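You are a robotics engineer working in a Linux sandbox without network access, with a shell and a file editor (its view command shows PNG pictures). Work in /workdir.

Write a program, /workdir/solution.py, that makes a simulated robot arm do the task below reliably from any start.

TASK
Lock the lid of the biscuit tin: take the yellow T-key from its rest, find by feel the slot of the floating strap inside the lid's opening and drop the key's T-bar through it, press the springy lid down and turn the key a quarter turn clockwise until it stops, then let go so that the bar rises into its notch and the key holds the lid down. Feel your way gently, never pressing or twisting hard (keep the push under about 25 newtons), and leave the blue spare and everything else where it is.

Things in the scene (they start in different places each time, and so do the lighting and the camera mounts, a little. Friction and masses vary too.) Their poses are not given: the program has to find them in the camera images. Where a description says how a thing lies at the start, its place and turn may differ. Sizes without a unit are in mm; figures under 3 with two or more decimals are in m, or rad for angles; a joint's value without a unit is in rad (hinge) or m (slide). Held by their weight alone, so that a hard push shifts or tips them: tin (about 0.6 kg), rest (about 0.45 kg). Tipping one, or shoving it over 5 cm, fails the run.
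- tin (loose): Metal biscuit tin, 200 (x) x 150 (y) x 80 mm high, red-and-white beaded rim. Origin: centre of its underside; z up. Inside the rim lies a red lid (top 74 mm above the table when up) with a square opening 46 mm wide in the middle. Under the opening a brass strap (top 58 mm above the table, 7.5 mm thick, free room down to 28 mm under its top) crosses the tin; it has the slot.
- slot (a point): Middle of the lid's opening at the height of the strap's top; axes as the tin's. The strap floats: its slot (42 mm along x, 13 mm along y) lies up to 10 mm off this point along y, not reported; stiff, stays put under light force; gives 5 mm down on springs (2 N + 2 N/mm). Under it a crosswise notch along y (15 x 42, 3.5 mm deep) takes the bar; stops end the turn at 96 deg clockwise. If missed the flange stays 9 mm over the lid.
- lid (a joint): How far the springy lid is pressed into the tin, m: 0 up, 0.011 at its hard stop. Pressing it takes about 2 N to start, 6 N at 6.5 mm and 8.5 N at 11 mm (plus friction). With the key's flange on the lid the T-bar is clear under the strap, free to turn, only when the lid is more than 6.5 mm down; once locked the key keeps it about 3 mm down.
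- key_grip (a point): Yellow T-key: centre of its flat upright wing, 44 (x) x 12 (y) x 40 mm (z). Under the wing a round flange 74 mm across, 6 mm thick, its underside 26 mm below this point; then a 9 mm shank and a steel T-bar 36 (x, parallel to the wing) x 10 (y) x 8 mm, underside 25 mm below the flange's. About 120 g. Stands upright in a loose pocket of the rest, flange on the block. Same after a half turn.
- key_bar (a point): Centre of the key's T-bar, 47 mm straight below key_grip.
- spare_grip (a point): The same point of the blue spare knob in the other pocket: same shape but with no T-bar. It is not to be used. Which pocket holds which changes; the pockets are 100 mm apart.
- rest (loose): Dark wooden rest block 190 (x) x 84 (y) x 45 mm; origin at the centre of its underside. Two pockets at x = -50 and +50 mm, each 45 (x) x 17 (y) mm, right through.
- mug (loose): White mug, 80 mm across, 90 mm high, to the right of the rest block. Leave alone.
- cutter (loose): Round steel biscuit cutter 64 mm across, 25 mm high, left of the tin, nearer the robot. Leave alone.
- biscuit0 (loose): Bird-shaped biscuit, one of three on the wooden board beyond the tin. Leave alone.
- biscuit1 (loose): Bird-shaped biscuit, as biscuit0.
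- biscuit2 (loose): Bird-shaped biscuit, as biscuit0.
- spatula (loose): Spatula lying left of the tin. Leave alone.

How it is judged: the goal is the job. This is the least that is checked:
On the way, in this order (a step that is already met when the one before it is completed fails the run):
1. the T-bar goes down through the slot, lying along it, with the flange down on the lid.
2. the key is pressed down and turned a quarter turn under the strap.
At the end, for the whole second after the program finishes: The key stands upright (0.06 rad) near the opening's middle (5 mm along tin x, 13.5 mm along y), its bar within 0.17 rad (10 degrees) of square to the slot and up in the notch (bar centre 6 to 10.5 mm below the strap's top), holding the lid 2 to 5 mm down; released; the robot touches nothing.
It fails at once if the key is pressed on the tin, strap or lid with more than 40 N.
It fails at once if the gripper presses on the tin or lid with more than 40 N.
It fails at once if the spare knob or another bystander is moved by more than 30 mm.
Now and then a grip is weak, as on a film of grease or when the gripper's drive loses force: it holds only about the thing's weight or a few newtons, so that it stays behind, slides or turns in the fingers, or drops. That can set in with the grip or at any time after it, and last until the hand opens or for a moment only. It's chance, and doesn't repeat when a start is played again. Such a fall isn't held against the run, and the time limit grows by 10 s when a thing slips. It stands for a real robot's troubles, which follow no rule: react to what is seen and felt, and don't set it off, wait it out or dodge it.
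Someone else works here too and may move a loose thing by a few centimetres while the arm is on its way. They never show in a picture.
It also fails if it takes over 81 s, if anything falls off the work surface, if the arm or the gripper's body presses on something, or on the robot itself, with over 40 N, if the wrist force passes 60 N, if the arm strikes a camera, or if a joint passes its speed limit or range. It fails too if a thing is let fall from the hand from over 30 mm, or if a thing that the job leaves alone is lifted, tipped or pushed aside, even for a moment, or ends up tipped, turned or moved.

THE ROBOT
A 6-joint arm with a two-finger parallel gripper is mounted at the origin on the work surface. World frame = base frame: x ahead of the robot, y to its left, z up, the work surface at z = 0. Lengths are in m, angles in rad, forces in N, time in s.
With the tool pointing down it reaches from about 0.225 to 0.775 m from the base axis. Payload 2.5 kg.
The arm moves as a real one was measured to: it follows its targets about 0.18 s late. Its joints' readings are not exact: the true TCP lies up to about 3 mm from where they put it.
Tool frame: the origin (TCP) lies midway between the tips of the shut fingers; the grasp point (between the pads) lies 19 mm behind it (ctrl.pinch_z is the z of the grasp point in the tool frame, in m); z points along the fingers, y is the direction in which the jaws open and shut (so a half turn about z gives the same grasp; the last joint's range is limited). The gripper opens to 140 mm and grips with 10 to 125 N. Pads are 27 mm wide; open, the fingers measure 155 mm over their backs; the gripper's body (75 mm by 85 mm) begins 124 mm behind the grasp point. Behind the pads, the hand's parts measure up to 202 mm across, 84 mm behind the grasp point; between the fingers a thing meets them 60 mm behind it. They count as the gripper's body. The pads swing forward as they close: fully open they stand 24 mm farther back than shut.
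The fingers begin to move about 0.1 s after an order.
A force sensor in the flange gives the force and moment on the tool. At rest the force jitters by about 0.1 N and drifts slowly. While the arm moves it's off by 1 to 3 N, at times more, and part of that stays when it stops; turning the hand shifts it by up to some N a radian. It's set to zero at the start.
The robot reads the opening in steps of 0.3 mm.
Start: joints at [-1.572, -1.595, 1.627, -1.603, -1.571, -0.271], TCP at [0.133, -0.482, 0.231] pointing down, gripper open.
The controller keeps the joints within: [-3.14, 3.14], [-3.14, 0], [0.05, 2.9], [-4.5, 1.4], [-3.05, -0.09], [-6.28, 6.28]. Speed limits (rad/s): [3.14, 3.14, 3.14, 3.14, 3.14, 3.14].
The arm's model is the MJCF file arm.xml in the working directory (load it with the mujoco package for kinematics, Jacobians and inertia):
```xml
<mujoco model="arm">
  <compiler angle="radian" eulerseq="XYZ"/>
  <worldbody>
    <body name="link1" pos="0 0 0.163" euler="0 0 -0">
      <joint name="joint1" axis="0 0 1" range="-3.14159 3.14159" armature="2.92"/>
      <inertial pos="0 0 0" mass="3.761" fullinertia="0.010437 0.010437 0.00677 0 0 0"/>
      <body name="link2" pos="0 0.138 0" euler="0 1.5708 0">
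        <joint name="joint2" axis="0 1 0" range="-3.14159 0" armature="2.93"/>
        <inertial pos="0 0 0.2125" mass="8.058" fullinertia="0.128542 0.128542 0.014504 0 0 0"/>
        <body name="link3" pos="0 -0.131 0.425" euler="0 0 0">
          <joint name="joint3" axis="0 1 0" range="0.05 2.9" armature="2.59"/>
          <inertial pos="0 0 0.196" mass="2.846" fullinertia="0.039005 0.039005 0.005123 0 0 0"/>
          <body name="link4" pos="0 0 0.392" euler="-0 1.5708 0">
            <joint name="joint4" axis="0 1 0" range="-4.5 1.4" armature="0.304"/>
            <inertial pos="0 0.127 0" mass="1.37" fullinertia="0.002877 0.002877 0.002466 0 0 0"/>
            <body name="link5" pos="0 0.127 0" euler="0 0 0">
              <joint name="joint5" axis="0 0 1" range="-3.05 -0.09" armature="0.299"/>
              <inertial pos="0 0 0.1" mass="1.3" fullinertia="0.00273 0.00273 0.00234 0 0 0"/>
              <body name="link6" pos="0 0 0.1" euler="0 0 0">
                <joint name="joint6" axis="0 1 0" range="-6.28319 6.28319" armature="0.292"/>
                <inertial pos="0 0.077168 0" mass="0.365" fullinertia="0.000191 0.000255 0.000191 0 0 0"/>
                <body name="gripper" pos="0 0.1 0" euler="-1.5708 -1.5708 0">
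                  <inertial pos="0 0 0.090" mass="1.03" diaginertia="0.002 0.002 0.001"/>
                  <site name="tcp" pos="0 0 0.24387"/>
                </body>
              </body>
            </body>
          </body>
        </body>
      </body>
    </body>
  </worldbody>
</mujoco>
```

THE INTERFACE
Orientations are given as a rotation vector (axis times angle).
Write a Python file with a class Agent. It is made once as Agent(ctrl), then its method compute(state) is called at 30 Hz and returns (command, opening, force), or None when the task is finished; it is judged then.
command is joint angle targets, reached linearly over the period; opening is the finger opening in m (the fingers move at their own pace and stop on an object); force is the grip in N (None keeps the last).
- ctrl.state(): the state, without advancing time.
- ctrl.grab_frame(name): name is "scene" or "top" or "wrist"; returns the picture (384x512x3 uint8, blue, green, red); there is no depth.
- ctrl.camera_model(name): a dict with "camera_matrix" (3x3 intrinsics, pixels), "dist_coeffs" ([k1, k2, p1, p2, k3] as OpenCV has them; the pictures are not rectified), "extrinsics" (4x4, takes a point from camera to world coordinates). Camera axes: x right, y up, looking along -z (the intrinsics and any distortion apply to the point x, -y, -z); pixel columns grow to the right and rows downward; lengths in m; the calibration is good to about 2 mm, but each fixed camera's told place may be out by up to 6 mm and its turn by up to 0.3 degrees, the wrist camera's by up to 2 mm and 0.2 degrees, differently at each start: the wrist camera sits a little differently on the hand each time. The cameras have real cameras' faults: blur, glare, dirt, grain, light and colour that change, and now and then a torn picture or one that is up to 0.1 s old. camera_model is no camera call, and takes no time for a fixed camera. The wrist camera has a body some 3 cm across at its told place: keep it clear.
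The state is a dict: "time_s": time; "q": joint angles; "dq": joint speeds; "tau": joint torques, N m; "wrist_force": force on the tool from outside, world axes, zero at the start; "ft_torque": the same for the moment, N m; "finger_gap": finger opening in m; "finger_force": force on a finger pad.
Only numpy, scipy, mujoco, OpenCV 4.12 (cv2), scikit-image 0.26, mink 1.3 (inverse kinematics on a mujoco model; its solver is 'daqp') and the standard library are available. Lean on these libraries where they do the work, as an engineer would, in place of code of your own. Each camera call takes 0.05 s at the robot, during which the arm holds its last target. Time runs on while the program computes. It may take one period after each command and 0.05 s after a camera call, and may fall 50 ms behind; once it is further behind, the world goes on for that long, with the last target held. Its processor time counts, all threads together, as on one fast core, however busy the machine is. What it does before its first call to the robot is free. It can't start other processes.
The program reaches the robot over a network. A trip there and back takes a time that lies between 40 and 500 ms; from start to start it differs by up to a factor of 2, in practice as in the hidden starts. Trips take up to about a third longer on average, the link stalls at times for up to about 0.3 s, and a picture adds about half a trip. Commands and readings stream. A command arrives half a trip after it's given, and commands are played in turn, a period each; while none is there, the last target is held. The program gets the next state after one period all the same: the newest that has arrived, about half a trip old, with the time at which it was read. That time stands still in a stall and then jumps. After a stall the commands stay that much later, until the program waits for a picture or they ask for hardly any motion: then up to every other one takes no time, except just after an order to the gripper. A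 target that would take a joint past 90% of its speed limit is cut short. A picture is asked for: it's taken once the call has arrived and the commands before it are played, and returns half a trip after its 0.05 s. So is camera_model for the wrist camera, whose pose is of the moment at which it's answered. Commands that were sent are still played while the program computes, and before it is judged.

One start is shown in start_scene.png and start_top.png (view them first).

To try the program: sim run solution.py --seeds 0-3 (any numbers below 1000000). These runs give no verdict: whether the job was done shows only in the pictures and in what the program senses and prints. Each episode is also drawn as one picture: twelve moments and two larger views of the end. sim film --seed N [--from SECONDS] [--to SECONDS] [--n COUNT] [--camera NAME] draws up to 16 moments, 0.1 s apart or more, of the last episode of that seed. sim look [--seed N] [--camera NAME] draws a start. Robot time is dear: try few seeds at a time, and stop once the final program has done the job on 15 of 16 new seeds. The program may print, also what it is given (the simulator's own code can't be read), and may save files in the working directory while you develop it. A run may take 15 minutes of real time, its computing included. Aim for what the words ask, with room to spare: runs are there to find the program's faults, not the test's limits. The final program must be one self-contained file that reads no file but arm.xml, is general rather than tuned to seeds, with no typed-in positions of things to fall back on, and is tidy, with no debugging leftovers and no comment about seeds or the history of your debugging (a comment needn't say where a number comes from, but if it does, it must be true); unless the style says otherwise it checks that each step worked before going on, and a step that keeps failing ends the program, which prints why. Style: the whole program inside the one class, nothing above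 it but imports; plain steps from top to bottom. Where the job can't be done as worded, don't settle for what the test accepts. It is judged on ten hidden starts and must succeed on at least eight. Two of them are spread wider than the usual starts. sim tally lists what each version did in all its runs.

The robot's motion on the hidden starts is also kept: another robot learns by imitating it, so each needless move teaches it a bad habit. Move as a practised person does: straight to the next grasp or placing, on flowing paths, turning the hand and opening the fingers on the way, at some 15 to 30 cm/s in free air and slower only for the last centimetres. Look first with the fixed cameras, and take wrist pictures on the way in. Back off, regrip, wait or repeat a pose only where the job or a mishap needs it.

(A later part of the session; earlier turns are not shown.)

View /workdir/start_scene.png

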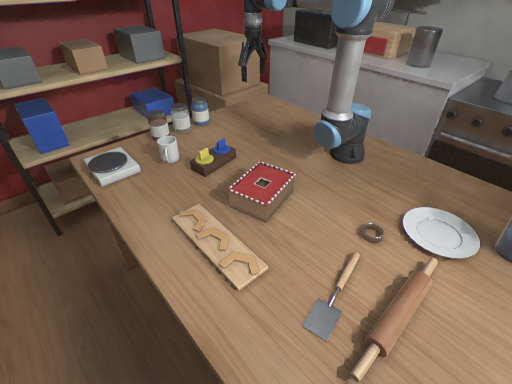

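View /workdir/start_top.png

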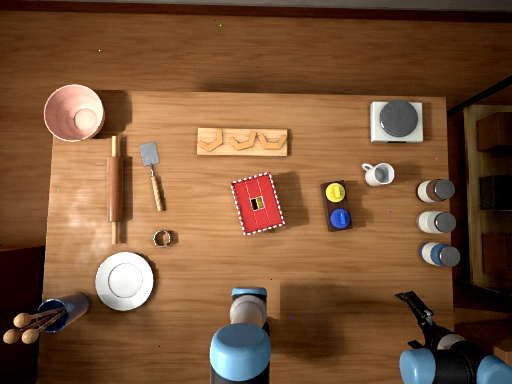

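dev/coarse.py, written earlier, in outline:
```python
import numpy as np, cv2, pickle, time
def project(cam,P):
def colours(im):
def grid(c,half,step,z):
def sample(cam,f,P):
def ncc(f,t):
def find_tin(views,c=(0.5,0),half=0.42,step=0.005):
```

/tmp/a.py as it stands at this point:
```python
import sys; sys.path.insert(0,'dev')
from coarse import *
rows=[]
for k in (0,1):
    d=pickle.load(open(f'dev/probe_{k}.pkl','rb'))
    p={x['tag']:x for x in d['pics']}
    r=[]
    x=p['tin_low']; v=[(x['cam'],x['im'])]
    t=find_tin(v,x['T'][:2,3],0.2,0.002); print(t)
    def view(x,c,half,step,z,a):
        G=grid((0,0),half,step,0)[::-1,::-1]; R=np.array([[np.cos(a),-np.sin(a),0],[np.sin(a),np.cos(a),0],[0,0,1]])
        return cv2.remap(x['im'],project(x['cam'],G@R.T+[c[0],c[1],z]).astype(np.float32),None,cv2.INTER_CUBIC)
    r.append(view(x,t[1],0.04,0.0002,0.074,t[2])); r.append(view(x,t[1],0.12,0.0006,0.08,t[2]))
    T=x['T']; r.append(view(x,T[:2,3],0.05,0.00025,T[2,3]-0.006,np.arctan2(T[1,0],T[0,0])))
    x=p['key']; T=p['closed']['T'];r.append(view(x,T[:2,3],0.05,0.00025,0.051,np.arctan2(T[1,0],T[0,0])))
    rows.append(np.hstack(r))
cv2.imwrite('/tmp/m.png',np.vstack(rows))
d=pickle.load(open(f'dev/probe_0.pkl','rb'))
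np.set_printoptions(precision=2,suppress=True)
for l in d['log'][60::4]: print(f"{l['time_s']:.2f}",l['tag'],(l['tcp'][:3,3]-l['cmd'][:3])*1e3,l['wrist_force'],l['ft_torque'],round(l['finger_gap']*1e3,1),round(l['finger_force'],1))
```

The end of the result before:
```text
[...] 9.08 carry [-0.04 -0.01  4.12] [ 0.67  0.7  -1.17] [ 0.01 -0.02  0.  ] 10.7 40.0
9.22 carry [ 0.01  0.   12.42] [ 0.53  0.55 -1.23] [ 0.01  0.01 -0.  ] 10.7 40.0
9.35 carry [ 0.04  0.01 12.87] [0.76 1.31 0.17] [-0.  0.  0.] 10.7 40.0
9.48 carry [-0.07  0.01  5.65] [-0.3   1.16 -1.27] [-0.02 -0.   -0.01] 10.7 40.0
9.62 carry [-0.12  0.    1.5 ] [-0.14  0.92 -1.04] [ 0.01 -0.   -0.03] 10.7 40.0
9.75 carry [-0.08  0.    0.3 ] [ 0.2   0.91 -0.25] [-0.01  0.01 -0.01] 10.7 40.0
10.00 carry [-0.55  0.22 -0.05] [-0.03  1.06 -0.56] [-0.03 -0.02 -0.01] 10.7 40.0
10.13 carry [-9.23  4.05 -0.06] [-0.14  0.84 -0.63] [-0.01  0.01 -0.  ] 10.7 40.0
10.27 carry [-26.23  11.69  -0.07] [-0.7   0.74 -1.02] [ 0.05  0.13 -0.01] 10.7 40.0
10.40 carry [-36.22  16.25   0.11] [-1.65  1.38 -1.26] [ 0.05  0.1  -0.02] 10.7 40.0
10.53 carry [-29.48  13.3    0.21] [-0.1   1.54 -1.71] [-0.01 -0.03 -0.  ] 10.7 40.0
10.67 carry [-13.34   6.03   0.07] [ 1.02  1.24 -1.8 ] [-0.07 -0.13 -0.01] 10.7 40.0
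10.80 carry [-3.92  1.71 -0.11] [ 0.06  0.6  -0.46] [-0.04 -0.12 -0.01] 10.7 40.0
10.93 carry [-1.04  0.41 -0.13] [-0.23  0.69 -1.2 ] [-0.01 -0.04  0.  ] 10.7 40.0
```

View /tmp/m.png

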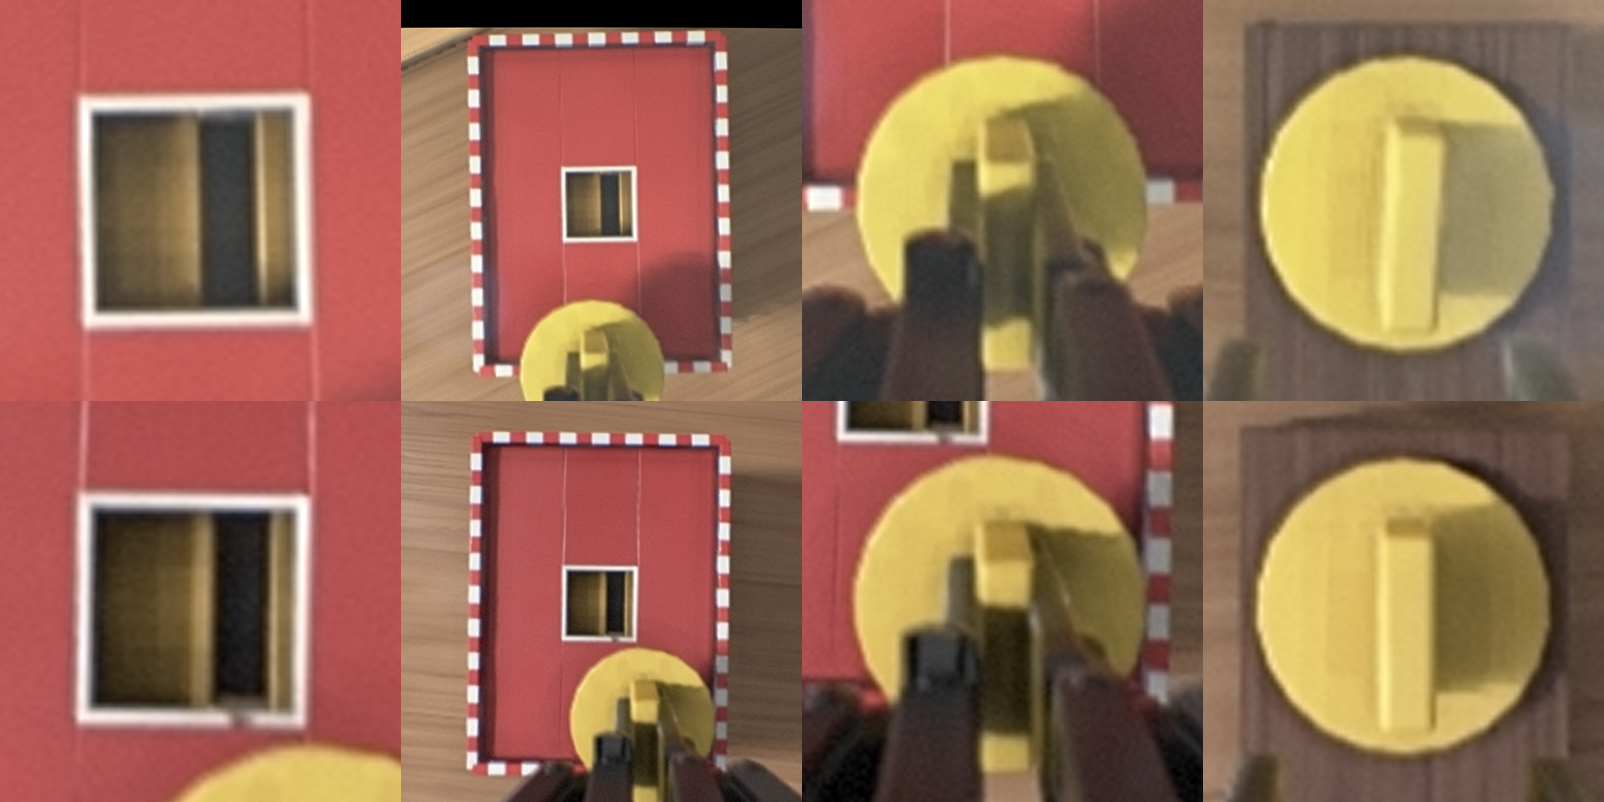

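```bash
cd /workdir; cat > /tmp/a.py <<'E'
import sys; sys.path.insert(0,'dev')
from coarse import *
np.set_printoptions(precision=0,suppress=True,linewidth=200)
d=pickle.load(open(f'dev/probe_1.pkl','rb'))
x={x['tag']:x for x in d['pics']}['tin']
a=np.radians(6.5);c=np.array([0.50928672, 0.02771729])
def S(u,v,z):
    P=np.stack([c[0]+u*np.cos(a)-v*np.sin(a),c[1]+u*np.sin(a)+v*np.cos(a),0*u+z],-1)
    return sample(x['cam'],x['im'].astype(np.float32),P)
V,U=np.meshgrid(np.arange(-85,86)*1e-3,np.arange(-15,15)*1e-3)
p=S(U,V,0.074).mean(0)
for v,q in zip(V[0],p):
    if abs(v)<0.027: print(round(v*1e3),q,end='; ')
print()
V,U=np.meshgrid(np.arange(-85,86)*1e-3,np.arange(-55,55)*1e-3)
p=S(U,V,0.08).mean(0)
for v,q in zip(V[0],p):
    if abs(v)>0.06: print(round(v*1e3),q,end='; ')
print()
U,V=np.meshgrid(np.arange(85,110)*1e-3,np.arange(-55,55)*1e-3)
p=S(U,V,0.08).mean(0)
for v,q in zip(U[0],p):
    print(round(v*1e3),q,end='; ')
E
python3 /tmp/a.py
```

```text
-26 [ 83.  82. 178.]; -25 [ 83.  82. 175.]; -24 [ 83.  83. 170.]; -23 [ 88.  88. 163.]; -22 [129. 129. 186.]; -21 [190. 193. 228.]; -20 [219. 227. 248.]; -19 [186. 202. 218.]; -18 [104. 129. 146.]; -17 [ 69. 103. 124.]; -16 [ 71. 110. 133.]; -15 [100. 138. 161.]; -14 [ 87. 118. 138.]; -13 [41. 62. 76.]; -12 [23. 33. 42.]; -11 [30. 34. 39.]; -10 [36. 36. 39.]; -9 [38. 37. 39.]; -8 [38. 36. 38.]; -7 [35. 33. 35.]; -6 [32. 32. 34.]; -5 [28. 30. 33.]; -4 [20. 27. 34.]; -3 [29. 44. 55.]; -2 [57. 83. 99.]; -1 [ 82. 118. 140.]; 0 [ 80. 122. 147.]; 1 [ 71. 116. 142.]; 2 [ 65. 110. 135.]; 3 [ 53.  94. 118.]; 4 [ 44.  82. 104.]; 5 [40. 75. 97.]; 6 [41. 74. 94.]; 7 [42. 75. 94.]; 8 [43. 74. 92.]; 9 [38. 67. 85.]; 10 [34. 63. 80.]; 11 [33. 61. 77.]; 12 [32. 59. 75.]; 13 [32. 58. 74.]; 14 [32. 57. 72.]; 15 [31. 55. 70.]; 16 [29. 52. 67.]; 17 [27. 48. 62.]; 18 [27. 45. 58.]; 19 [24. 38. 48.]; 20 [27. 34. 43.]; 21 [54. 57. 63.]; 22 [129. 129. 135.]; 23 [210. 209. 217.]; 24 [218. 219. 236.]; 25 [142. 144. 190.]; 26 [ 94.  95. 163.];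 
-85 [55. 69. 88.]; -84 [55. 69. 88.]; -83 [55. 69. 88.]; -82 [54. 69. 88.]; -81 [54. 68. 88.]; -80 [54. 68. 88.]; -79 [53. 66. 88.]; -78 [55. 66. 93.]; -77 [ 72.  82. 115.]; -76 [110. 117. 157.]; -75 [142. 146. 191.]; -74 [154. 156. 203.]; -73 [157. 157. 205.]; -72 [164. 163. 208.]; -71 [168. 165. 206.]; -70 [145. 141. 181.]; -69 [102.  97. 141.]; -68 [ 73.  70. 123.]; -67 [ 66.  64. 128.]; -66 [ 70.  69. 145.]; -65 [ 74.  75. 159.]; -64 [ 77.  78. 167.]; -63 [ 78.  80. 172.]; -62 [ 79.  82. 174.]; -61 [ 79.  83. 175.]; 61 [ 81.  81. 167.]; 62 [ 74.  74. 154.]; 63 [ 61.  61. 133.]; 64 [ 49.  50. 113.]; 65 [ 45.  45. 101.]; 66 [43. 44. 94.]; 67 [42. 42. 89.]; 68 [40. 39. 83.]; 69 [38. 36. 76.]; 70 [39. 34. 72.]; 71 [45. 37. 73.]; 72 [62. 51. 87.]; 73 [ 98.  87. 124.]; 74 [141. 131. 172.]; 75 [169. 162. 206.]; 76 [172. 168. 214.]; 77 [171. 171. 218.]; 78 [172. 177. 222.]; 79 [161. 171. 214.]; 80 [139. 156. 196.]; 81 [119. 140. 179.]; 82 [111. 135. 172.]; 83 [110. 136. 172.]; 84 [111. 137. 172.]; 85 [111. 137. 172.]; 
85 [ 70.  69. 160.]; 86 [ 70.  70. 159.]; 87 [ 70.  70. 159.]; 88 [ 69.  69. 157.]; 89 [ 67.  67. 153.]; 90 [ 64.  63. 144.]; 91 [ 60.  58. 129.]; 92 [ 58.  52. 109.]; 93 [65. 54. 99.]; 94 [ 90.  77. 116.]; 95 [127. 114. 155.]; 96 [153. 144. 191.]; 97 [158. 153. 205.]; 98 [154. 153. 208.]; 99 [149. 153. 207.]; 100 [140. 150. 200.]; 101 [119. 135. 181.]; 102 [ 99. 121. 161.]; 103 [ 91. 115. 151.]; 104 [ 89. 114. 148.]; 105 [ 90. 115. 148.]; 106 [ 91. 115. 148.]; 107 [ 91. 116. 148.]; 108 [ 91. 116. 148.]; 109 [ 92. 117. 149.];
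```

```bash
cd /workdir; cat > solution.py <<'E'
import cv2
import mink
import mujoco
import numpy as np
from scipy.optimize import differential_evolution
from scipy.spatial.transform import Rotation


class Agent:
    """Locks the biscuit tin with the yellow T-key.

    The steps are generators that yield once a control period. Poses are 4x4
    matrices. The key's frame is at the middle of its flange's underside, x
    along wing and bar; the tin's frame is on the table under the opening.
    """

    PERIOD = 1 / 30
    TRIES = 5

    # Heights of the flange's underside over the table.
    ON_REST = 0.045
    ON_LID = 0.074
    BAR_ON_STRAP = 0.083
    BAR_ON_LID = 0.099
    PRESSED = 0.0652
    CARRIED = 0.122

    TIPS_OVER_KEY = 0.010     # fingertips over the flange's underside in the grasp
    OPENING = 0.045
    GRIP = 50.0
    FREE_SPEED = 0.30
    ACCELERATION = 0.7

    class Mishap(Exception):
        """A step did not work; the job goes on from a fresh look."""

    def __init__(self, ctrl):
        self.ctrl = ctrl
        model = mujoco.MjModel.from_xml_path("arm.xml")
        self.measured = mink.Configuration(model)
        self.planned = mink.Configuration(model)
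        self.reach = mink.FrameTask("tcp", "site", 1.0, 1.0)
        self.read(ctrl.state())
        self.planned.update(self.state["q"])
        self.target = self.hand
        self.opening = self.state["finger_gap"]
        self.holding = False
        self.grip = self.grasp()
        self.steps = self.job()

    def compute(self, state):
        self.read(state)
        if next(self.steps, "finished") == "finished":
            return None
        return self.planned.q, self.opening, self.GRIP

    # ------------------------------------------------------------------ the job

    def job(self):
        self.cameras = {name: self.ctrl.camera_model(name) for name in ("wrist", "top", "scene")}
        self.eye = np.linalg.inv(self.hand) @ self.cameras["wrist"]["extrinsics"]
        views = [self.look("top"), self.look("scene")]
        self.tin = self.spot_tin(views)
        key = self.spot_rest(views)
        yield from self.take(key)
        slot = yield from self.carry()
        yield from self.insert(slot)
        yield from self.lock()
        yield from self.let_go()

    def take(self, key):
        self.opening = self.OPENING
        self.grip = self.grasp()
        look = key @ self.pose(-0.02, 0, 0.065)
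        yield from self.move([self.pose(z=0.07) @ look, look])
        yield from self.settle()
        key = self.measure_standing_key(self.look("wrist"), key)
        yield from self.move([key @ self.pose(z=0.06), key @ self.pose(z=0.045), key], speed=0.15)
        self.opening = 0.0
        yield from self.wait(1.2, lambda: self.state["finger_force"] > 0.6 * self.GRIP)
        self.holding = True

    def carry(self):
        here = self.key_target()
        look = self.tin @ self.pose(-0.055, 0, self.CARRIED)
        clear = self.pose(z=0.045) @ here
        above = self.pose(z=0.09) @ here
        yield from self.move([above, above, look], straight_to=clear)
        yield from self.settle()
        view = self.look("wrist")
        self.tin = self.measure_tin(view, self.spot_tin([view], self.tin))
        self.measure_grip(view)
        return self.guess_slot(view)

    def insert(self, slot):
        over = self.tin @ self.pose(0, slot, self.BAR_ON_LID + 0.003)
        yield from self.move([self.pose(z=0.02) @ over, self.pose(z=0.015) @ over, over], speed=0.15, end_speed=0.03)
        yield from self.creep(self.tin @ self.pose(0, slot, 0.087), 0.025)
        f0 = self.force[2]
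        yield from self.creep(self.tin @ self.pose(0, slot, 0.077), 0.010, lambda: self.force[2] - f0 > 3.5)
        yield from self.creep(self.tin @ self.pose(0, slot, 0.066), 0.010, lambda: self.force[2] - f0 > 9.5)
        yield from self.creep(self.tin @ self.pose(0, slot, 0.060), 0.002, lambda: self.force[2] - f0 > 13)
        yield from self.wait(0.3)
        yield from self.creep(self.tin @ self.pose(0, slot, self.PRESSED), 0.005)
        yield from self.wait(0.3)

    def lock(self):
        start = self.key_target()
        yield from self.move([start @ self.pose(yaw=-np.radians(82))], speed=0.15)
        yield from self.settle()
        view = self.look("wrist")
        t0 = self.torque[2]
        yield from self.creep(start @ self.pose(yaw=-np.radians(101)), 0.015, lambda: self.torque[2] - t0 > 0.2)
        yield from self.wait(0.3)
        yield from self.creep(start @ self.pose(yaw=-np.radians(90)), 0.03)
        yield from self.creep(start @ self.pose(z=0.0075, yaw=-np.radians(90)), 0.005)
        yield from self.wait(0.3)

    def let_go(self):
        self.holding = False
        self.opening = self.OPENING
        yield from self.wait(1.0, lambda: self.state["finger_gap"] > 0.03)
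        yield from self.move([self.pose(z=0.07) @ self.key_target()])
        yield from self.settle()
        self.look("wrist")

    # ------------------------------------------------------------------- motion

    @staticmethod
    def pose(x=0.0, y=0.0, z=0.0, yaw=0.0, pitch=0.0, roll=0.0):
        """A pose, or a stack of poses if the arguments are arrays."""
        values = np.stack(np.broadcast_arrays(x, y, z, yaw, pitch, roll), -1).astype(float)
        poses = np.zeros(values.shape[:-1] + (4, 4))
        poses[..., :3, :3] = Rotation.from_euler("ZYX", values[..., 3:]).as_matrix()
        poses[..., :3, 3] = values[..., :3]
        poses[..., 3, 3] = 1
        return poses

    def grasp(self):
        """The hand's pose in the key's frame, as intended."""
        return self.pose(z=self.TIPS_OVER_KEY, roll=np.pi)

    def key_target(self):
        return self.target @ np.linalg.inv(self.grip)

    def key_now(self):
        return self.hand @ np.linalg.inv(self.grip)

    def read(self, state):
        self.state = state
        self.measured.update(state["q"])
        self.hand = self.measured.get_transform_frame_to_world("tcp", "site").as_matrix()
        self.force = state["wrist_force"]
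        self.torque = state["ft_torque"]

    def aim(self, key):
        """Set the joint targets that bring a held key to this pose."""
        self.target = key @ self.grip
        self.reach.set_target(mink.SE3.from_matrix(self.target))
        for _ in range(2):
            self.planned.integrate_inplace(mink.solve_ik(self.planned, [self.reach], 1.0, "daqp", 1e-9), 1.0)

    @staticmethod
    def difference(start, goal):
        """Shift and rotation vector, in world axes, from one pose to another."""
        return goal[:3, 3] - start[:3, 3], Rotation.from_matrix(goal[:3, :3] @ start[:3, :3].T).as_rotvec()

    def distance(self, start, goal):
        """Distance between poses, a radian counting as 0.1 m."""
        shift, turn = self.difference(start, goal)
        return np.hypot(np.linalg.norm(shift), 0.1 * np.linalg.norm(turn))

    @staticmethod
    def shifted(start, shift, turn):
        pose = start.copy()
        pose[:3, 3] += shift
        pose[:3, :3] = Rotation.from_rotvec(turn).as_matrix() @ start[:3, :3]
        return pose

    def move(self, controls, speed=FREE_SPEED, end_speed=0.0, straight_to=None):
        """Follow a Bezier curve through pose space, after an optional straight piece."""
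        start = self.key_target()
        points = np.array([np.concatenate(self.difference(start, pose))
                           for pose in [start if straight_to is None else straight_to] + controls])
        share = np.linspace(0, 1, 200)[:, None]
        points = points[:, None]
        while len(points) > 1:
            points = points[:-1] * (1 - share) + points[1:] * share
        path = np.vstack([np.zeros(6), points[0]])
        along = np.r_[0, np.cumsum(np.linalg.norm(np.diff(path, axis=0) * [1, 1, 1, 0.1, 0.1, 0.1], axis=1))]
        done = now = 0.0
        while done < along[-1]:
            braking = np.sqrt(end_speed ** 2 + 2 * self.ACCELERATION * (along[-1] - done))
            now = min(speed, now + self.ACCELERATION * self.PERIOD, braking)
            done += now * self.PERIOD
            point = np.array([np.interp(done, along, column) for column in path.T])
            self.aim(self.shifted(start, point[:3], point[3:]))
            yield

    def creep(self, goal, speed, until=lambda: False):
        """Go slowly and straight to the goal; True if `until` ended it."""
        start = self.key_target()
        shift, turn = self.difference(start, goal)
        count = int(np.ceil(self.distance(start, goal) / (speed * self.PERIOD)))
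        for step in range(1, count + 1):
            if until():
                self.aim(self.key_now())
                return True
            self.aim(self.shifted(start, shift * step / count, turn * step / count))
            yield
        return False

    def wait(self, seconds, until=lambda: False):
        for _ in range(round(seconds / self.PERIOD)):
            if until():
                return True
            yield
        return False

    def settle(self):
        yield from self.wait(1.5, lambda: self.distance(self.hand, self.target) < 0.001)

    # ------------------------------------------------------------------- vision

    def look(self, name):
        """Take a picture; returns its camera model with maps of the colours that matter."""
        picture = self.ctrl.grab_frame(name)
        self.read(self.ctrl.state())
        view = dict(self.cameras[name])
        if name == "wrist":
            view["extrinsics"] = self.hand @ self.eye
        blue, green, red = cv2.split(cv2.GaussianBlur(picture.astype(np.float32), (0, 0), 0.7))
        view["light"] = green
        view["brass"] = red + green - blue
        view["red"] = np.maximum(np.minimum(red - 2 * green + blue, red - blue), 0)
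        view["yellow"] = np.maximum(np.minimum(2 * green - red - blue, red - blue), 0)
        view["blue"] = np.maximum(blue - np.maximum(red, green), 0)
        return view

    @staticmethod
    def pixels(view, points):
        camera = view["extrinsics"]
        local = (points - camera[:3, 3]) @ camera[:3, :3]
        depth = np.maximum(-local[..., 2], 1e-3)
        x, y = local[..., 0] / depth, -local[..., 1] / depth
        k1, k2, p1, p2, k3 = view["dist_coeffs"]
        r2 = np.minimum(x * x + y * y, 2.5)
        gain = 1 + r2 * (k1 + r2 * (k2 + r2 * k3))
        bent = np.stack([x * gain + 2 * p1 * x * y + p2 * (r2 + 2 * x * x),
                         y * gain + 2 * p2 * x * y + p1 * (r2 + 2 * y * y)], -1)
        matrix = view["camera_matrix"]
        return (bent * np.diag(matrix)[:2] + matrix[:2, 2]).astype(np.float32)

    def sample(self, view, colour, poses, points):
        """A colour map's values at body points, for one pose or a stack of poses of the body."""
        world = points.reshape(-1, 3) @ np.swapaxes(poses[..., :3, :3], -1, -2) + poses[..., None, :3, 3]
        where = self.pixels(view, world).reshape(-1, points.shape[-2], 2)
        values = cv2.remap(view[colour], where, None, cv2.INTER_LINEAR, borderMode=cv2.BORDER_REPLICATE)
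        return values.reshape(poses.shape[:-2] + points.shape[:-1])

    @staticmethod
    def grid(half, step):
        line = np.arange(-round(half / step), round(half / step) + 1) * step
        return np.stack(np.broadcast_arrays(line[:, None], line[None, :], 0.0), -1)

    @staticmethod
    def outline(half_x, half_y, z, offsets, count=12):
        """Points along a rectangle's four sides, moved outward by each offset: (offset, side, count, 3)."""
        along = np.linspace(-0.85, 0.85, count)
        out = np.array(offsets)[:, None]
        sides = [(half_x + out, half_y * along), (-half_x - out, half_y * along),
                 (half_x * along, half_y + out), (half_x * along, -half_y - out)]
        return np.stack([np.stack(np.broadcast_arrays(x, y, z), -1) for x, y in sides], 1)

    @staticmethod
    def likeness(image, pattern):
        """Squared normalised correlation with a pattern; faint contrast counts for little."""
        pattern = (pattern - pattern.mean()).astype(np.float32)
        edge = len(pattern) // 2
        mean, square = (cv2.boxFilter(a, -1, pattern.shape, borderType=cv2.BORDER_CONSTANT) for a in (image, image ** 2))
        padded = cv2.copyMakeBorder(image, edge, edge, edge, edge, cv2.BORDER_CONSTANT)
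        match = np.maximum(cv2.matchTemplate(padded, pattern, cv2.TM_CCORR), 0)
        return match ** 2 / ((pattern ** 2).sum() * pattern.size * (np.maximum(square - mean ** 2, 0) + 9))

    @staticmethod
    def best(score, spans, rounds=25):
        """The values within +-spans that give the highest score, and that score."""
        found = differential_evolution(lambda values: -score(*values), [(-s, s) for s in spans], maxiter=rounds,
                                       popsize=12, tol=1e-4, polish=False, vectorized=True, updating="deferred", rng=0)
        return found.x, -found.fun

    def spot_tin(self, views, near=None):
        """The tin's rough pose: a red rectangle with a hole, anywhere in reach or near a pose."""
        step = 0.005 if near is None else 0.003
        plane = self.pose(0.5, 0, self.ON_LID) if near is None else self.pose(*near[:2, 3], self.ON_LID)
        cells = self.grid(0.42 if near is None else 0.2, step)
        maps = [self.sample(view, "red", plane, cells) for view in views]
        found = []
        for yaw in np.radians(np.arange(-90, 90, 6)):
            u, v, _ = np.moveaxis(abs(self.grid(0.135, step) @ self.pose(yaw=yaw)[:3, :3]), -1, 0)
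            inside = np.minimum(np.minimum(0.096 - u, 0.071 - v), np.maximum(u, v) - 0.025)
            score = sum(self.likeness(image, np.clip(inside / step + 0.5, 0, 1)) for image in maps)
            found.append((score.max(), score.argmax(), yaw))
        score, cell, yaw = max(found)
        print("spot_tin", score)
        return self.pose(*(cells.reshape(-1, 3)[cell] + plane[:3, 3])[:2], yaw=yaw)

    def discs(self, views, colour, plane, half, step):
        """Cells of a plane, and how much each looks like the middle of a flange of this colour."""
        cells = self.grid(half, step)
        pattern = np.clip((0.037 - np.linalg.norm(self.grid(0.06, step), axis=-1)) / step + 0.5, 0, 1)
        return cells, sum(self.likeness(self.sample(view, colour, plane, cells), pattern) for view in views)

    def spot_rest(self, views):
        """The key's rough pose in the rest: a yellow disc 100 mm from a blue one."""
        plane, step = self.pose(0.5, 0, self.ON_REST + 0.01), 0.004
        cells, yellow = self.discs(views, "yellow", plane, 0.5, step)
        _, blue = self.discs(views, "blue", plane, 0.5, step)
        ring = abs(np.linalg.norm(self.grid(0.11, step), axis=-1) - 0.1) < 0.008
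        pair = np.minimum(yellow, cv2.dilate(blue, ring.astype(np.uint8)))
        key = cells.reshape(-1, 3)[(yellow + pair).argmax()]
        apart = abs(np.linalg.norm(cells - key, axis=-1) - 0.1) < 0.012
        x, y, _ = cells.reshape(-1, 3)[(blue * apart).argmax()] - key
        print("spot_rest", pair.max())
        return self.pose(*(key + plane[:3, 3])[:2], self.ON_REST, (np.arctan2(y, x) + np.pi / 2) % np.pi - np.pi / 2)

    def flange_edge(self, view, near):
        """A score for key poses near this one: how sharply yellow ends at the flange's outline."""
        angles = np.linspace(0, 2 * np.pi, 60, endpoint=False)
        outward = np.stack([np.cos(angles), np.sin(angles), 0 * angles], -1)
        camera = (np.linalg.inv(near) @ view["extrinsics"])[:3, 3]
        rise = np.outer(outward @ camera < 0.037, [0, 0, 0.006])
        points = np.array([outward * radius + rise for radius in (0.0355, 0.0385)])
        level = np.percentile(self.sample(view, "yellow", near, outward * 0.028 + [0, 0, 0.006]), 75) + 5

        def score(poses):
            values = self.sample(view, "yellow", poses, points)
            return np.maximum(values[..., 0, :] - values[..., 1, :], 0).mean(-1) / level
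        return score

    def wing_edges(self, view):
        """A score for key poses: the contrast along the four edges of the wing's top."""
        points = self.outline(0.022, 0.006, 0.046, [-0.001, 0.001])

        def score(poses):
            values = self.sample(view, "light", poses, points).mean(-1)
            inner, outer = values[..., 0, :], values[..., 1, :]
            return (inner - outer) / (inner + outer + 10)
        return score

    def measure_standing_key(self, view, near):
        cells, score = self.discs([view], "yellow", near @ self.pose(z=0.006), 0.13, 0.002)
        near = near @ self.pose(*cells.reshape(-1, 3)[score.argmax()])
        flange, wing = self.flange_edge(view, near), self.wing_edges(view)
        shift, sharpness = self.best(lambda x, y, z: flange(near @ self.pose(x, y, z)), [0.005, 0.005, 0.01])
        near = near @ self.pose(*shift)
        yaws = np.radians(np.arange(-90, 90, 0.5))
        w = wing(near @ self.pose(yaw=yaws)) @ [0.2, 0.2, 1, 1]
        print("key", score.max(), sharpness, shift * 1e3, np.degrees(yaws[w.argmax()]), w.max(), w[abs(yaws - yaws[w.argmax()]) > 0.2].max())
        return near @ self.pose(z=-shift[2], yaw=yaws[w.argmax()])

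    def measure_grip(self, view):
        near = self.hand @ np.linalg.inv(self.grasp())
        flange = self.flange_edge(view, near)
        (x, y), sharpness = self.best(lambda x, y: flange(near @ self.pose(x, y)), [0.008, 0.005])
        print("grip", x * 1e3, y * 1e3, sharpness, self.best(lambda x, y, z: flange(near @ self.pose(x, y, z)), [0.008, 0.005, 0.015]))
        # The jaws centre the wing, so a sideways offset is the camera's own error.
        self.eye[1, 3] += y
        correction = self.pose(*(-y * near[:3, 1]))
        view["extrinsics"] = correction @ view["extrinsics"]
        self.tin = correction @ self.tin
        self.grip = self.pose(-x) @ self.grasp()

    def measure_tin(self, view, near):
        """Fit the beaded rim and the white frame of the opening."""
        frame = self.outline(0.0217, 0.0217, self.ON_LID, [-0.0025, 0, 0.0025])
        rim = self.outline(0.0955, 0.0705, 0.080, [-0.0015, 0.0015], 40)

        def contrasts(x, y, z, yaw):
            poses = near @ self.pose(x, y, z, yaw)
            a = self.sample(view, "light", poses, frame).mean(-1)
            b = self.sample(view, "light", poses, rim).mean(-1)
            return (a[..., 1, :] - (a[..., 0, :] + a[..., 2, :]) / 2).mean(-1), (b[..., 1, :] - b[..., 0, :]).mean(-1)
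        (x, y, z, yaw), score = self.best(lambda *v: sum(contrasts(*v)), [0.008, 0.008, 0.008, 0.09], 40)
        print("tin", np.array([x, y, z]) * 1e3, np.degrees(yaw), contrasts(x, y, z, yaw))
        return near @ self.pose(x, y, 0, yaw)

    def guess_slot(self, view):
        """Where along the tin's y a dark band shows in the strap."""
        places = np.arange(-0.0105, 0.0106, 0.00025)
        across = np.array([-0.008, -0.007, -0.005, -0.004, 0, 0.004, 0.005, 0.007, 0.008])
        points = np.stack(np.broadcast_arrays(np.linspace(-0.012, 0.012, 13), across[:, None], 0.056), -1)
        values = np.log(10 + np.maximum(self.sample(view, "brass", self.tin @ self.pose(y=places), points).mean(-1), 0))
        score = values @ [1, 1, -0.9, -0.9, -0.4, -0.9, -0.9, 1, 1]
        print("slot", places[score.argmax()], score.max())
        return places[score.argmax()]
E
cat > dev/wrap.py <<'E'


import pickle, os, time
_Base = Agent
class Agent(_Base):
    def __init__(s, ctrl):
        np.set_printoptions(precision=3, suppress=True)
        s.log=[]; s.pics=[]
        class C:
            def __getattr__(c,n): return getattr(ctrl,n)
            def grab_frame(c,n):
                s.lastim=ctrl.grab_frame(n); return s.lastim
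        super().__init__(C())
    def where(s):
        g=s.steps; n=[]
        while g is not None and hasattr(g,'gi_code'):
            n.append(g.gi_code.co_name); g=g.gi_yieldfrom
        return '/'.join(n[1:])
    def look(s,name):
        v=super().look(name)
        import sys
        s.pics.append(dict(name=name,im=s.lastim,cam={k:np.array(v[k]) for k in('camera_matrix','dist_coeffs','extrinsics')},hand=s.hand,t=s.state['time_s'],by=sys._getframe(1).f_code.co_name,tin=getattr(s,'tin',None),grip=s.grip,key=s.key_target()))
        return v
    def dump(s):
        os.makedirs('dev/runs',exist_ok=True); n=len(os.listdir('dev/runs'))
        f=f'dev/runs/{time.time_ns()%10**15}_{os.getpid()}.pkl'
        pickle.dump(dict(log=s.log,pics=s.pics),open(f,'wb')); print('LOG',f)
    def compute(s,st):
        try: r=super().compute(st)
        except BaseException:
            s.dump(); raise
        s.log.append(dict(st,now=s.key_now(),cmd=s.key_target(),tin=getattr(s,'tin',None),w=s.where()))
        if r is None or (st['time_s']>78 and not hasattr(s,'dumped')): s.dumped=1; s.dump()
        return r
E
cat > dev/off.py <<'E'
import sys,pickle,numpy as np,cv2,time
sys.path.insert(0,'/workdir')
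from solution import Agent
np.set_printoptions(precision=3,suppress=True,linewidth=200)
class Fake:
    def state(s): return dict(q=np.array([-1.572,-1.595,1.627,-1.603,-1.571,-0.271]),wrist_force=np.zeros(3),ft_torque=np.zeros(3),finger_gap=.14,time_s=0,finger_force=0,dq=np.zeros(6))
    def grab_frame(s,n): return s.im
def agent():
    a=Agent(Fake()); a.eye=np.eye(4); return a
def view(a,im,cam,hand=None):
    a.ctrl.im=im; a.cameras={'x':cam}; v=a.look('x')
    if hand is not None: a.hand=hand
    return v
E
cat > /tmp/a.py <<'E'
import sys; sys.path.insert(0,'dev')
from off import *
for k in (0,1):
    d=pickle.load(open(f'dev/probe_{k}.pkl','rb')); p={x['tag']:x for x in d['pics']}
    a=agent(); V=lambda t:view(a,p[t]['im'],p[t]['cam'],p[t].get('T'))
    t0=time.process_time()
    vs=[V('top'),V('scene')]; tin=a.spot_tin(vs); key=a.spot_rest(vs); print(tin[:2,3],key[:2,3],time.process_time()-t0)
    t0=time.process_time()
    print(a.measure_standing_key(V('key'),key)[:3,3],time.process_time()-t0)
    for t in('tin','tin_low'):
        t0=time.process_time()
        v=V(t); a.tin=a.measure_tin(v,a.spot_tin([v],tin)); print(a.tin[:2,3],np.degrees(np.arcsin(a.tin[1,0])));a.measure_grip(v); a.guess_slot(v); print(time.process_time()-t0)
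E
python3 /tmp/a.py
```

```text
spot_tin 1.7578796
spot_rest 1.3261021
[0.51 0.07] [ 0.58  -0.208] 0.060288872999999965
key 0.83755195 0.4521593153476715 [-0.455 -0.446 -5.618] -7.0 0.10697610722854733 0.07590261418372393
[ 0.572 -0.217  0.045] 0.037451764999999915
spot_tin 0.71560043
tin [-2.38  -0.619  1.349] 0.9266362734470996 (np.float32(96.82454), np.float32(68.94525))
[0.523 0.058] -23.073363726552902
grip -2.8908068098205395 -0.22362505697630874 0.3902924060821533 (array([-0.005, -0.   , -0.01 ]), np.float64(0.44172847270965576))
slot -0.007999999999999998 3.105687522888183
0.161258401
spot_tin 0.6787845
tin [-2.416 -0.683  1.14 ] 0.9889057773205754 (np.float32(104.496445), np.float32(69.387726))
[0.523 0.058] -23.01109422267943
grip -2.764213329155579 -0.594679852347999 0.3884162902832031 (array([-0.004, -0.   , -0.01 ]), np.float64(0.44277799129486084))
slot -0.007749999999999998 3.270798778533935
0.08072852099999994
spot_tin 1.7930086
spot_rest 1.3763617
[0.52  0.005] [ 0.588 -0.32 ] 0.05780160199999984
key 0.8744827 0.4993438720703125 [-0.818 -1.154 -5.047] -0.5 0.2347420396283269 0.10063697025179863
[ 0.585 -0.321  0.045] 0.033103773000000114
spot_tin 0.5512091
tin [-0.445  0.265  2.535] -0.9065809418492593 (np.float32(98.60968), np.float32(78.663574))
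[0.508 0.029] 5.093419058150741
grip -2.891666467640932 -0.23777260339986672 0.3871541917324066 (array([-0.005,  0.   , -0.014]), np.float64(0.4933250844478607))
slot -0.008749999999999999 3.8807612895965575
0.16266302099999996
spot_tin 0.54053885
tin [-0.294  0.131  2.098] -0.7915998666232772 (np.float32(101.780846), np.float32(77.349075))
[0.508 0.029] 5.208400133376724
grip -2.9029201370922255 -0.14821924758966654 0.3827972114086151 (array([-0.005,  0.   , -0.014]), np.float64(0.49351710081100464))
slot -0.009 4.319309425354003
0.08010255099999997
```

```bash
cd /workdir; python3 - <<'E'
s=open('solution.py').read()
s=s.replace('''        view["red"] =''','''        view["lime"] = 2 * green - red - blue
        view["red"] =''')
s=s.replace('''self.sample(view, "yellow", poses, points)
            return np.max''','''self.sample(view, "lime", poses, points)
            return np.max''')
a=s.index('    def wing_edges'); b=s.index('    def measure_standing_key')
s=s[:a]+'''    def wing_turn(self, view, key):
        """The turn about the key's axis at which the wing's edges line up best."""
        yaws = np.radians(np.arange(-90, 90, 1.0))
        points = np.stack(np.broadcast_arrays(np.linspace(-0.019, 0.019, 26), np.linspace(-0.009, 0.009, 19)[:, None], 0.046), -1)
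        profiles = np.log(self.sample(view, "light", key @ self.pose(yaw=yaws), points) + 10).mean(-1)
        score = (np.diff(profiles) ** 2).sum(-1)
        print("wing", np.degrees(yaws[score.argmax()]), score.max(), score[abs(yaws - yaws[score.argmax()]) > 0.3].max())
        return yaws[score.argmax()]

'''+s[b:]
a=s.index('        yaws = np.radians(np.arange(-90, 90, 0.5))'); b=s.index('    def measure_grip')
s=s[:a]+'''        print("key", score.max(), sharpness, shift * 1e3)
        return near @ self.pose(z=-shift[2], yaw=self.wing_turn(view, near))

'''+s[b:]
s=s.replace("flange, wing = self.flange_edge(view, near), self.wing_edges(view)","flange = self.flange_edge(view, near)")
open('solution.py','w').write(s)
E
python3 /tmp/a.py
```

```text
spot_tin 1.7578796
spot_rest 1.3261021
[0.51 0.07] [ 0.58  -0.208] 0.07080726700000006
key 0.83755195 0.4528682827949524 [-0.412 -0.387 -4.928]
wing -5.0 0.03960143 0.009657702
[ 0.572 -0.217  0.045] 0.04633966899999997
spot_tin 0.71560043
tin [-2.38  -0.619  1.349] 0.9266362734470996 (np.float32(96.82454), np.float32(68.94525))
[0.523 0.058] -23.073363726552902
grip -1.322866439570749 -0.2960004757084156 0.5871580243110657 (array([-0.002, -0.   , -0.006]), np.float64(0.6105627417564392))
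slot -0.007999999999999998 3.105687522888183
0.16510544299999985
spot_tin 0.6787845
tin [-2.416 -0.683  1.14 ] 0.9889057773205754 (np.float32(104.496445), np.float32(69.387726))
[0.523 0.058] -23.01109422267943
grip -1.3474144294798542 -0.2383109244828996 0.5668034553527832 (array([-0.002, -0.   , -0.006]), np.float64(0.5899419188499451))
slot -0.007749999999999998 3.270798778533935
0.09208231599999994
spot_tin 1.7930086
spot_rest 1.3763617
[0.52  0.005] [ 0.588 -0.32 ] 0.06498499499999988
key 0.8744827 0.5072296857833862 [-0.481 -1.274 -2.569]
wing -1.0 0.088944696 0.024986818
[ 0.585 -0.321  0.045] 0.041294496999999986
spot_tin 0.5512091
tin [-0.445  0.265  2.535] -0.9065809418492593 (np.float32(98.60968), np.float32(78.663574))
[0.508 0.029] 5.093419058150741
grip -1.0990171294636593 0.642845382430175 0.7706040740013123 (array([-0.002,  0.001, -0.007]), np.float64(0.8311001658439636))
slot -0.008749999999999999 3.8807612895965575
0.16582482300000012
spot_tin 0.54053885
tin [-0.294  0.131  2.098] -0.7915998666232772 (np.float32(101.780846), np.float32(77.349075))
[0.508 0.029] 5.208400133376724
grip -1.2577328164655033 0.25545818813244914 0.805341362953186 (array([-0.002,  0.001, -0.004]), np.float64(0.8294105529785156))
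slot -0.009 4.319309425354003
0.08742775399999991
```

```bash
cd /workdir; sed -i 's/for radius in (0.0355, 0.0385)/for radius in (0.0349, 0.0379)/' solution.py; cat > dev/go.sh <<'E'
cd /workdir; cat solution.py dev/wrap.py $2 > dev/logged.py; sim run dev/logged.py --seeds $1
E
cat > dev/plot.py <<'E'
import sys,pickle,numpy as np
np.set_printoptions(precision=2,suppress=True,linewidth=200,formatter={'float':lambda x:f'{x:7.2f}'})
d=pickle.load(open(sys.argv[1],'rb')); t0,t1,k=float(sys.argv[2]),float(sys.argv[3]),int(sys.argv[4])
for l in [l for l in d['log'] if t0<=l['time_s']<=t1][::k]:
    T=np.linalg.inv(l['tin']); n=T@l['now']; c=T@l['cmd']
    print(f"{l['time_s']:5.2f} {l['w'][-22:]:22s}",np.r_[n[:3,3]*1e3,np.degrees(np.arctan2(n[1,0],n[0,0]))],f"cz {c[2,3]*1e3:6.1f} F",T[:3,:3]@l['wrist_force'],f"Tz {l['ft_torque'][2]:6.3f} g {l['finger_gap']*1e3:.1f} {l['finger_force']:.0f}")
E
bash dev/go.sh 4
```

```text
seed 4: ran (21.47 s, 0.17 s of it while the program computed)
  peaks (forces smoothed over 0.04 s; joint_speed as a share of its limit): {'wrist_N': 17.56, 'joint_speed': 0.47}
  printed:
    spot_tin 1.8443319
    spot_rest 1.4035122
    key 0.8912123 0.5108859539031982 [-1.135  0.038 -0.073]
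    wing -2.0 0.07560213 0.020313518
    spot_tin 0.5723976
    tin [-1.221 -0.737 -0.584] 0.41426038637399315 (np.float32(99.60808), np.float32(76.49432))
    grip 0.6764292897854869 0.45062650450960695 0.7572574615478516 (array([ 0.   ,  0.001, -0.003]), np.float64(0.7701842188835144))
    slot -0.0027499999999999938 3.941806745529174
    LOG dev/runs/219350554345696_9229.pkl
seed 4 drawn, picture: /workdir/pics/film_4_4.png
1 run
```

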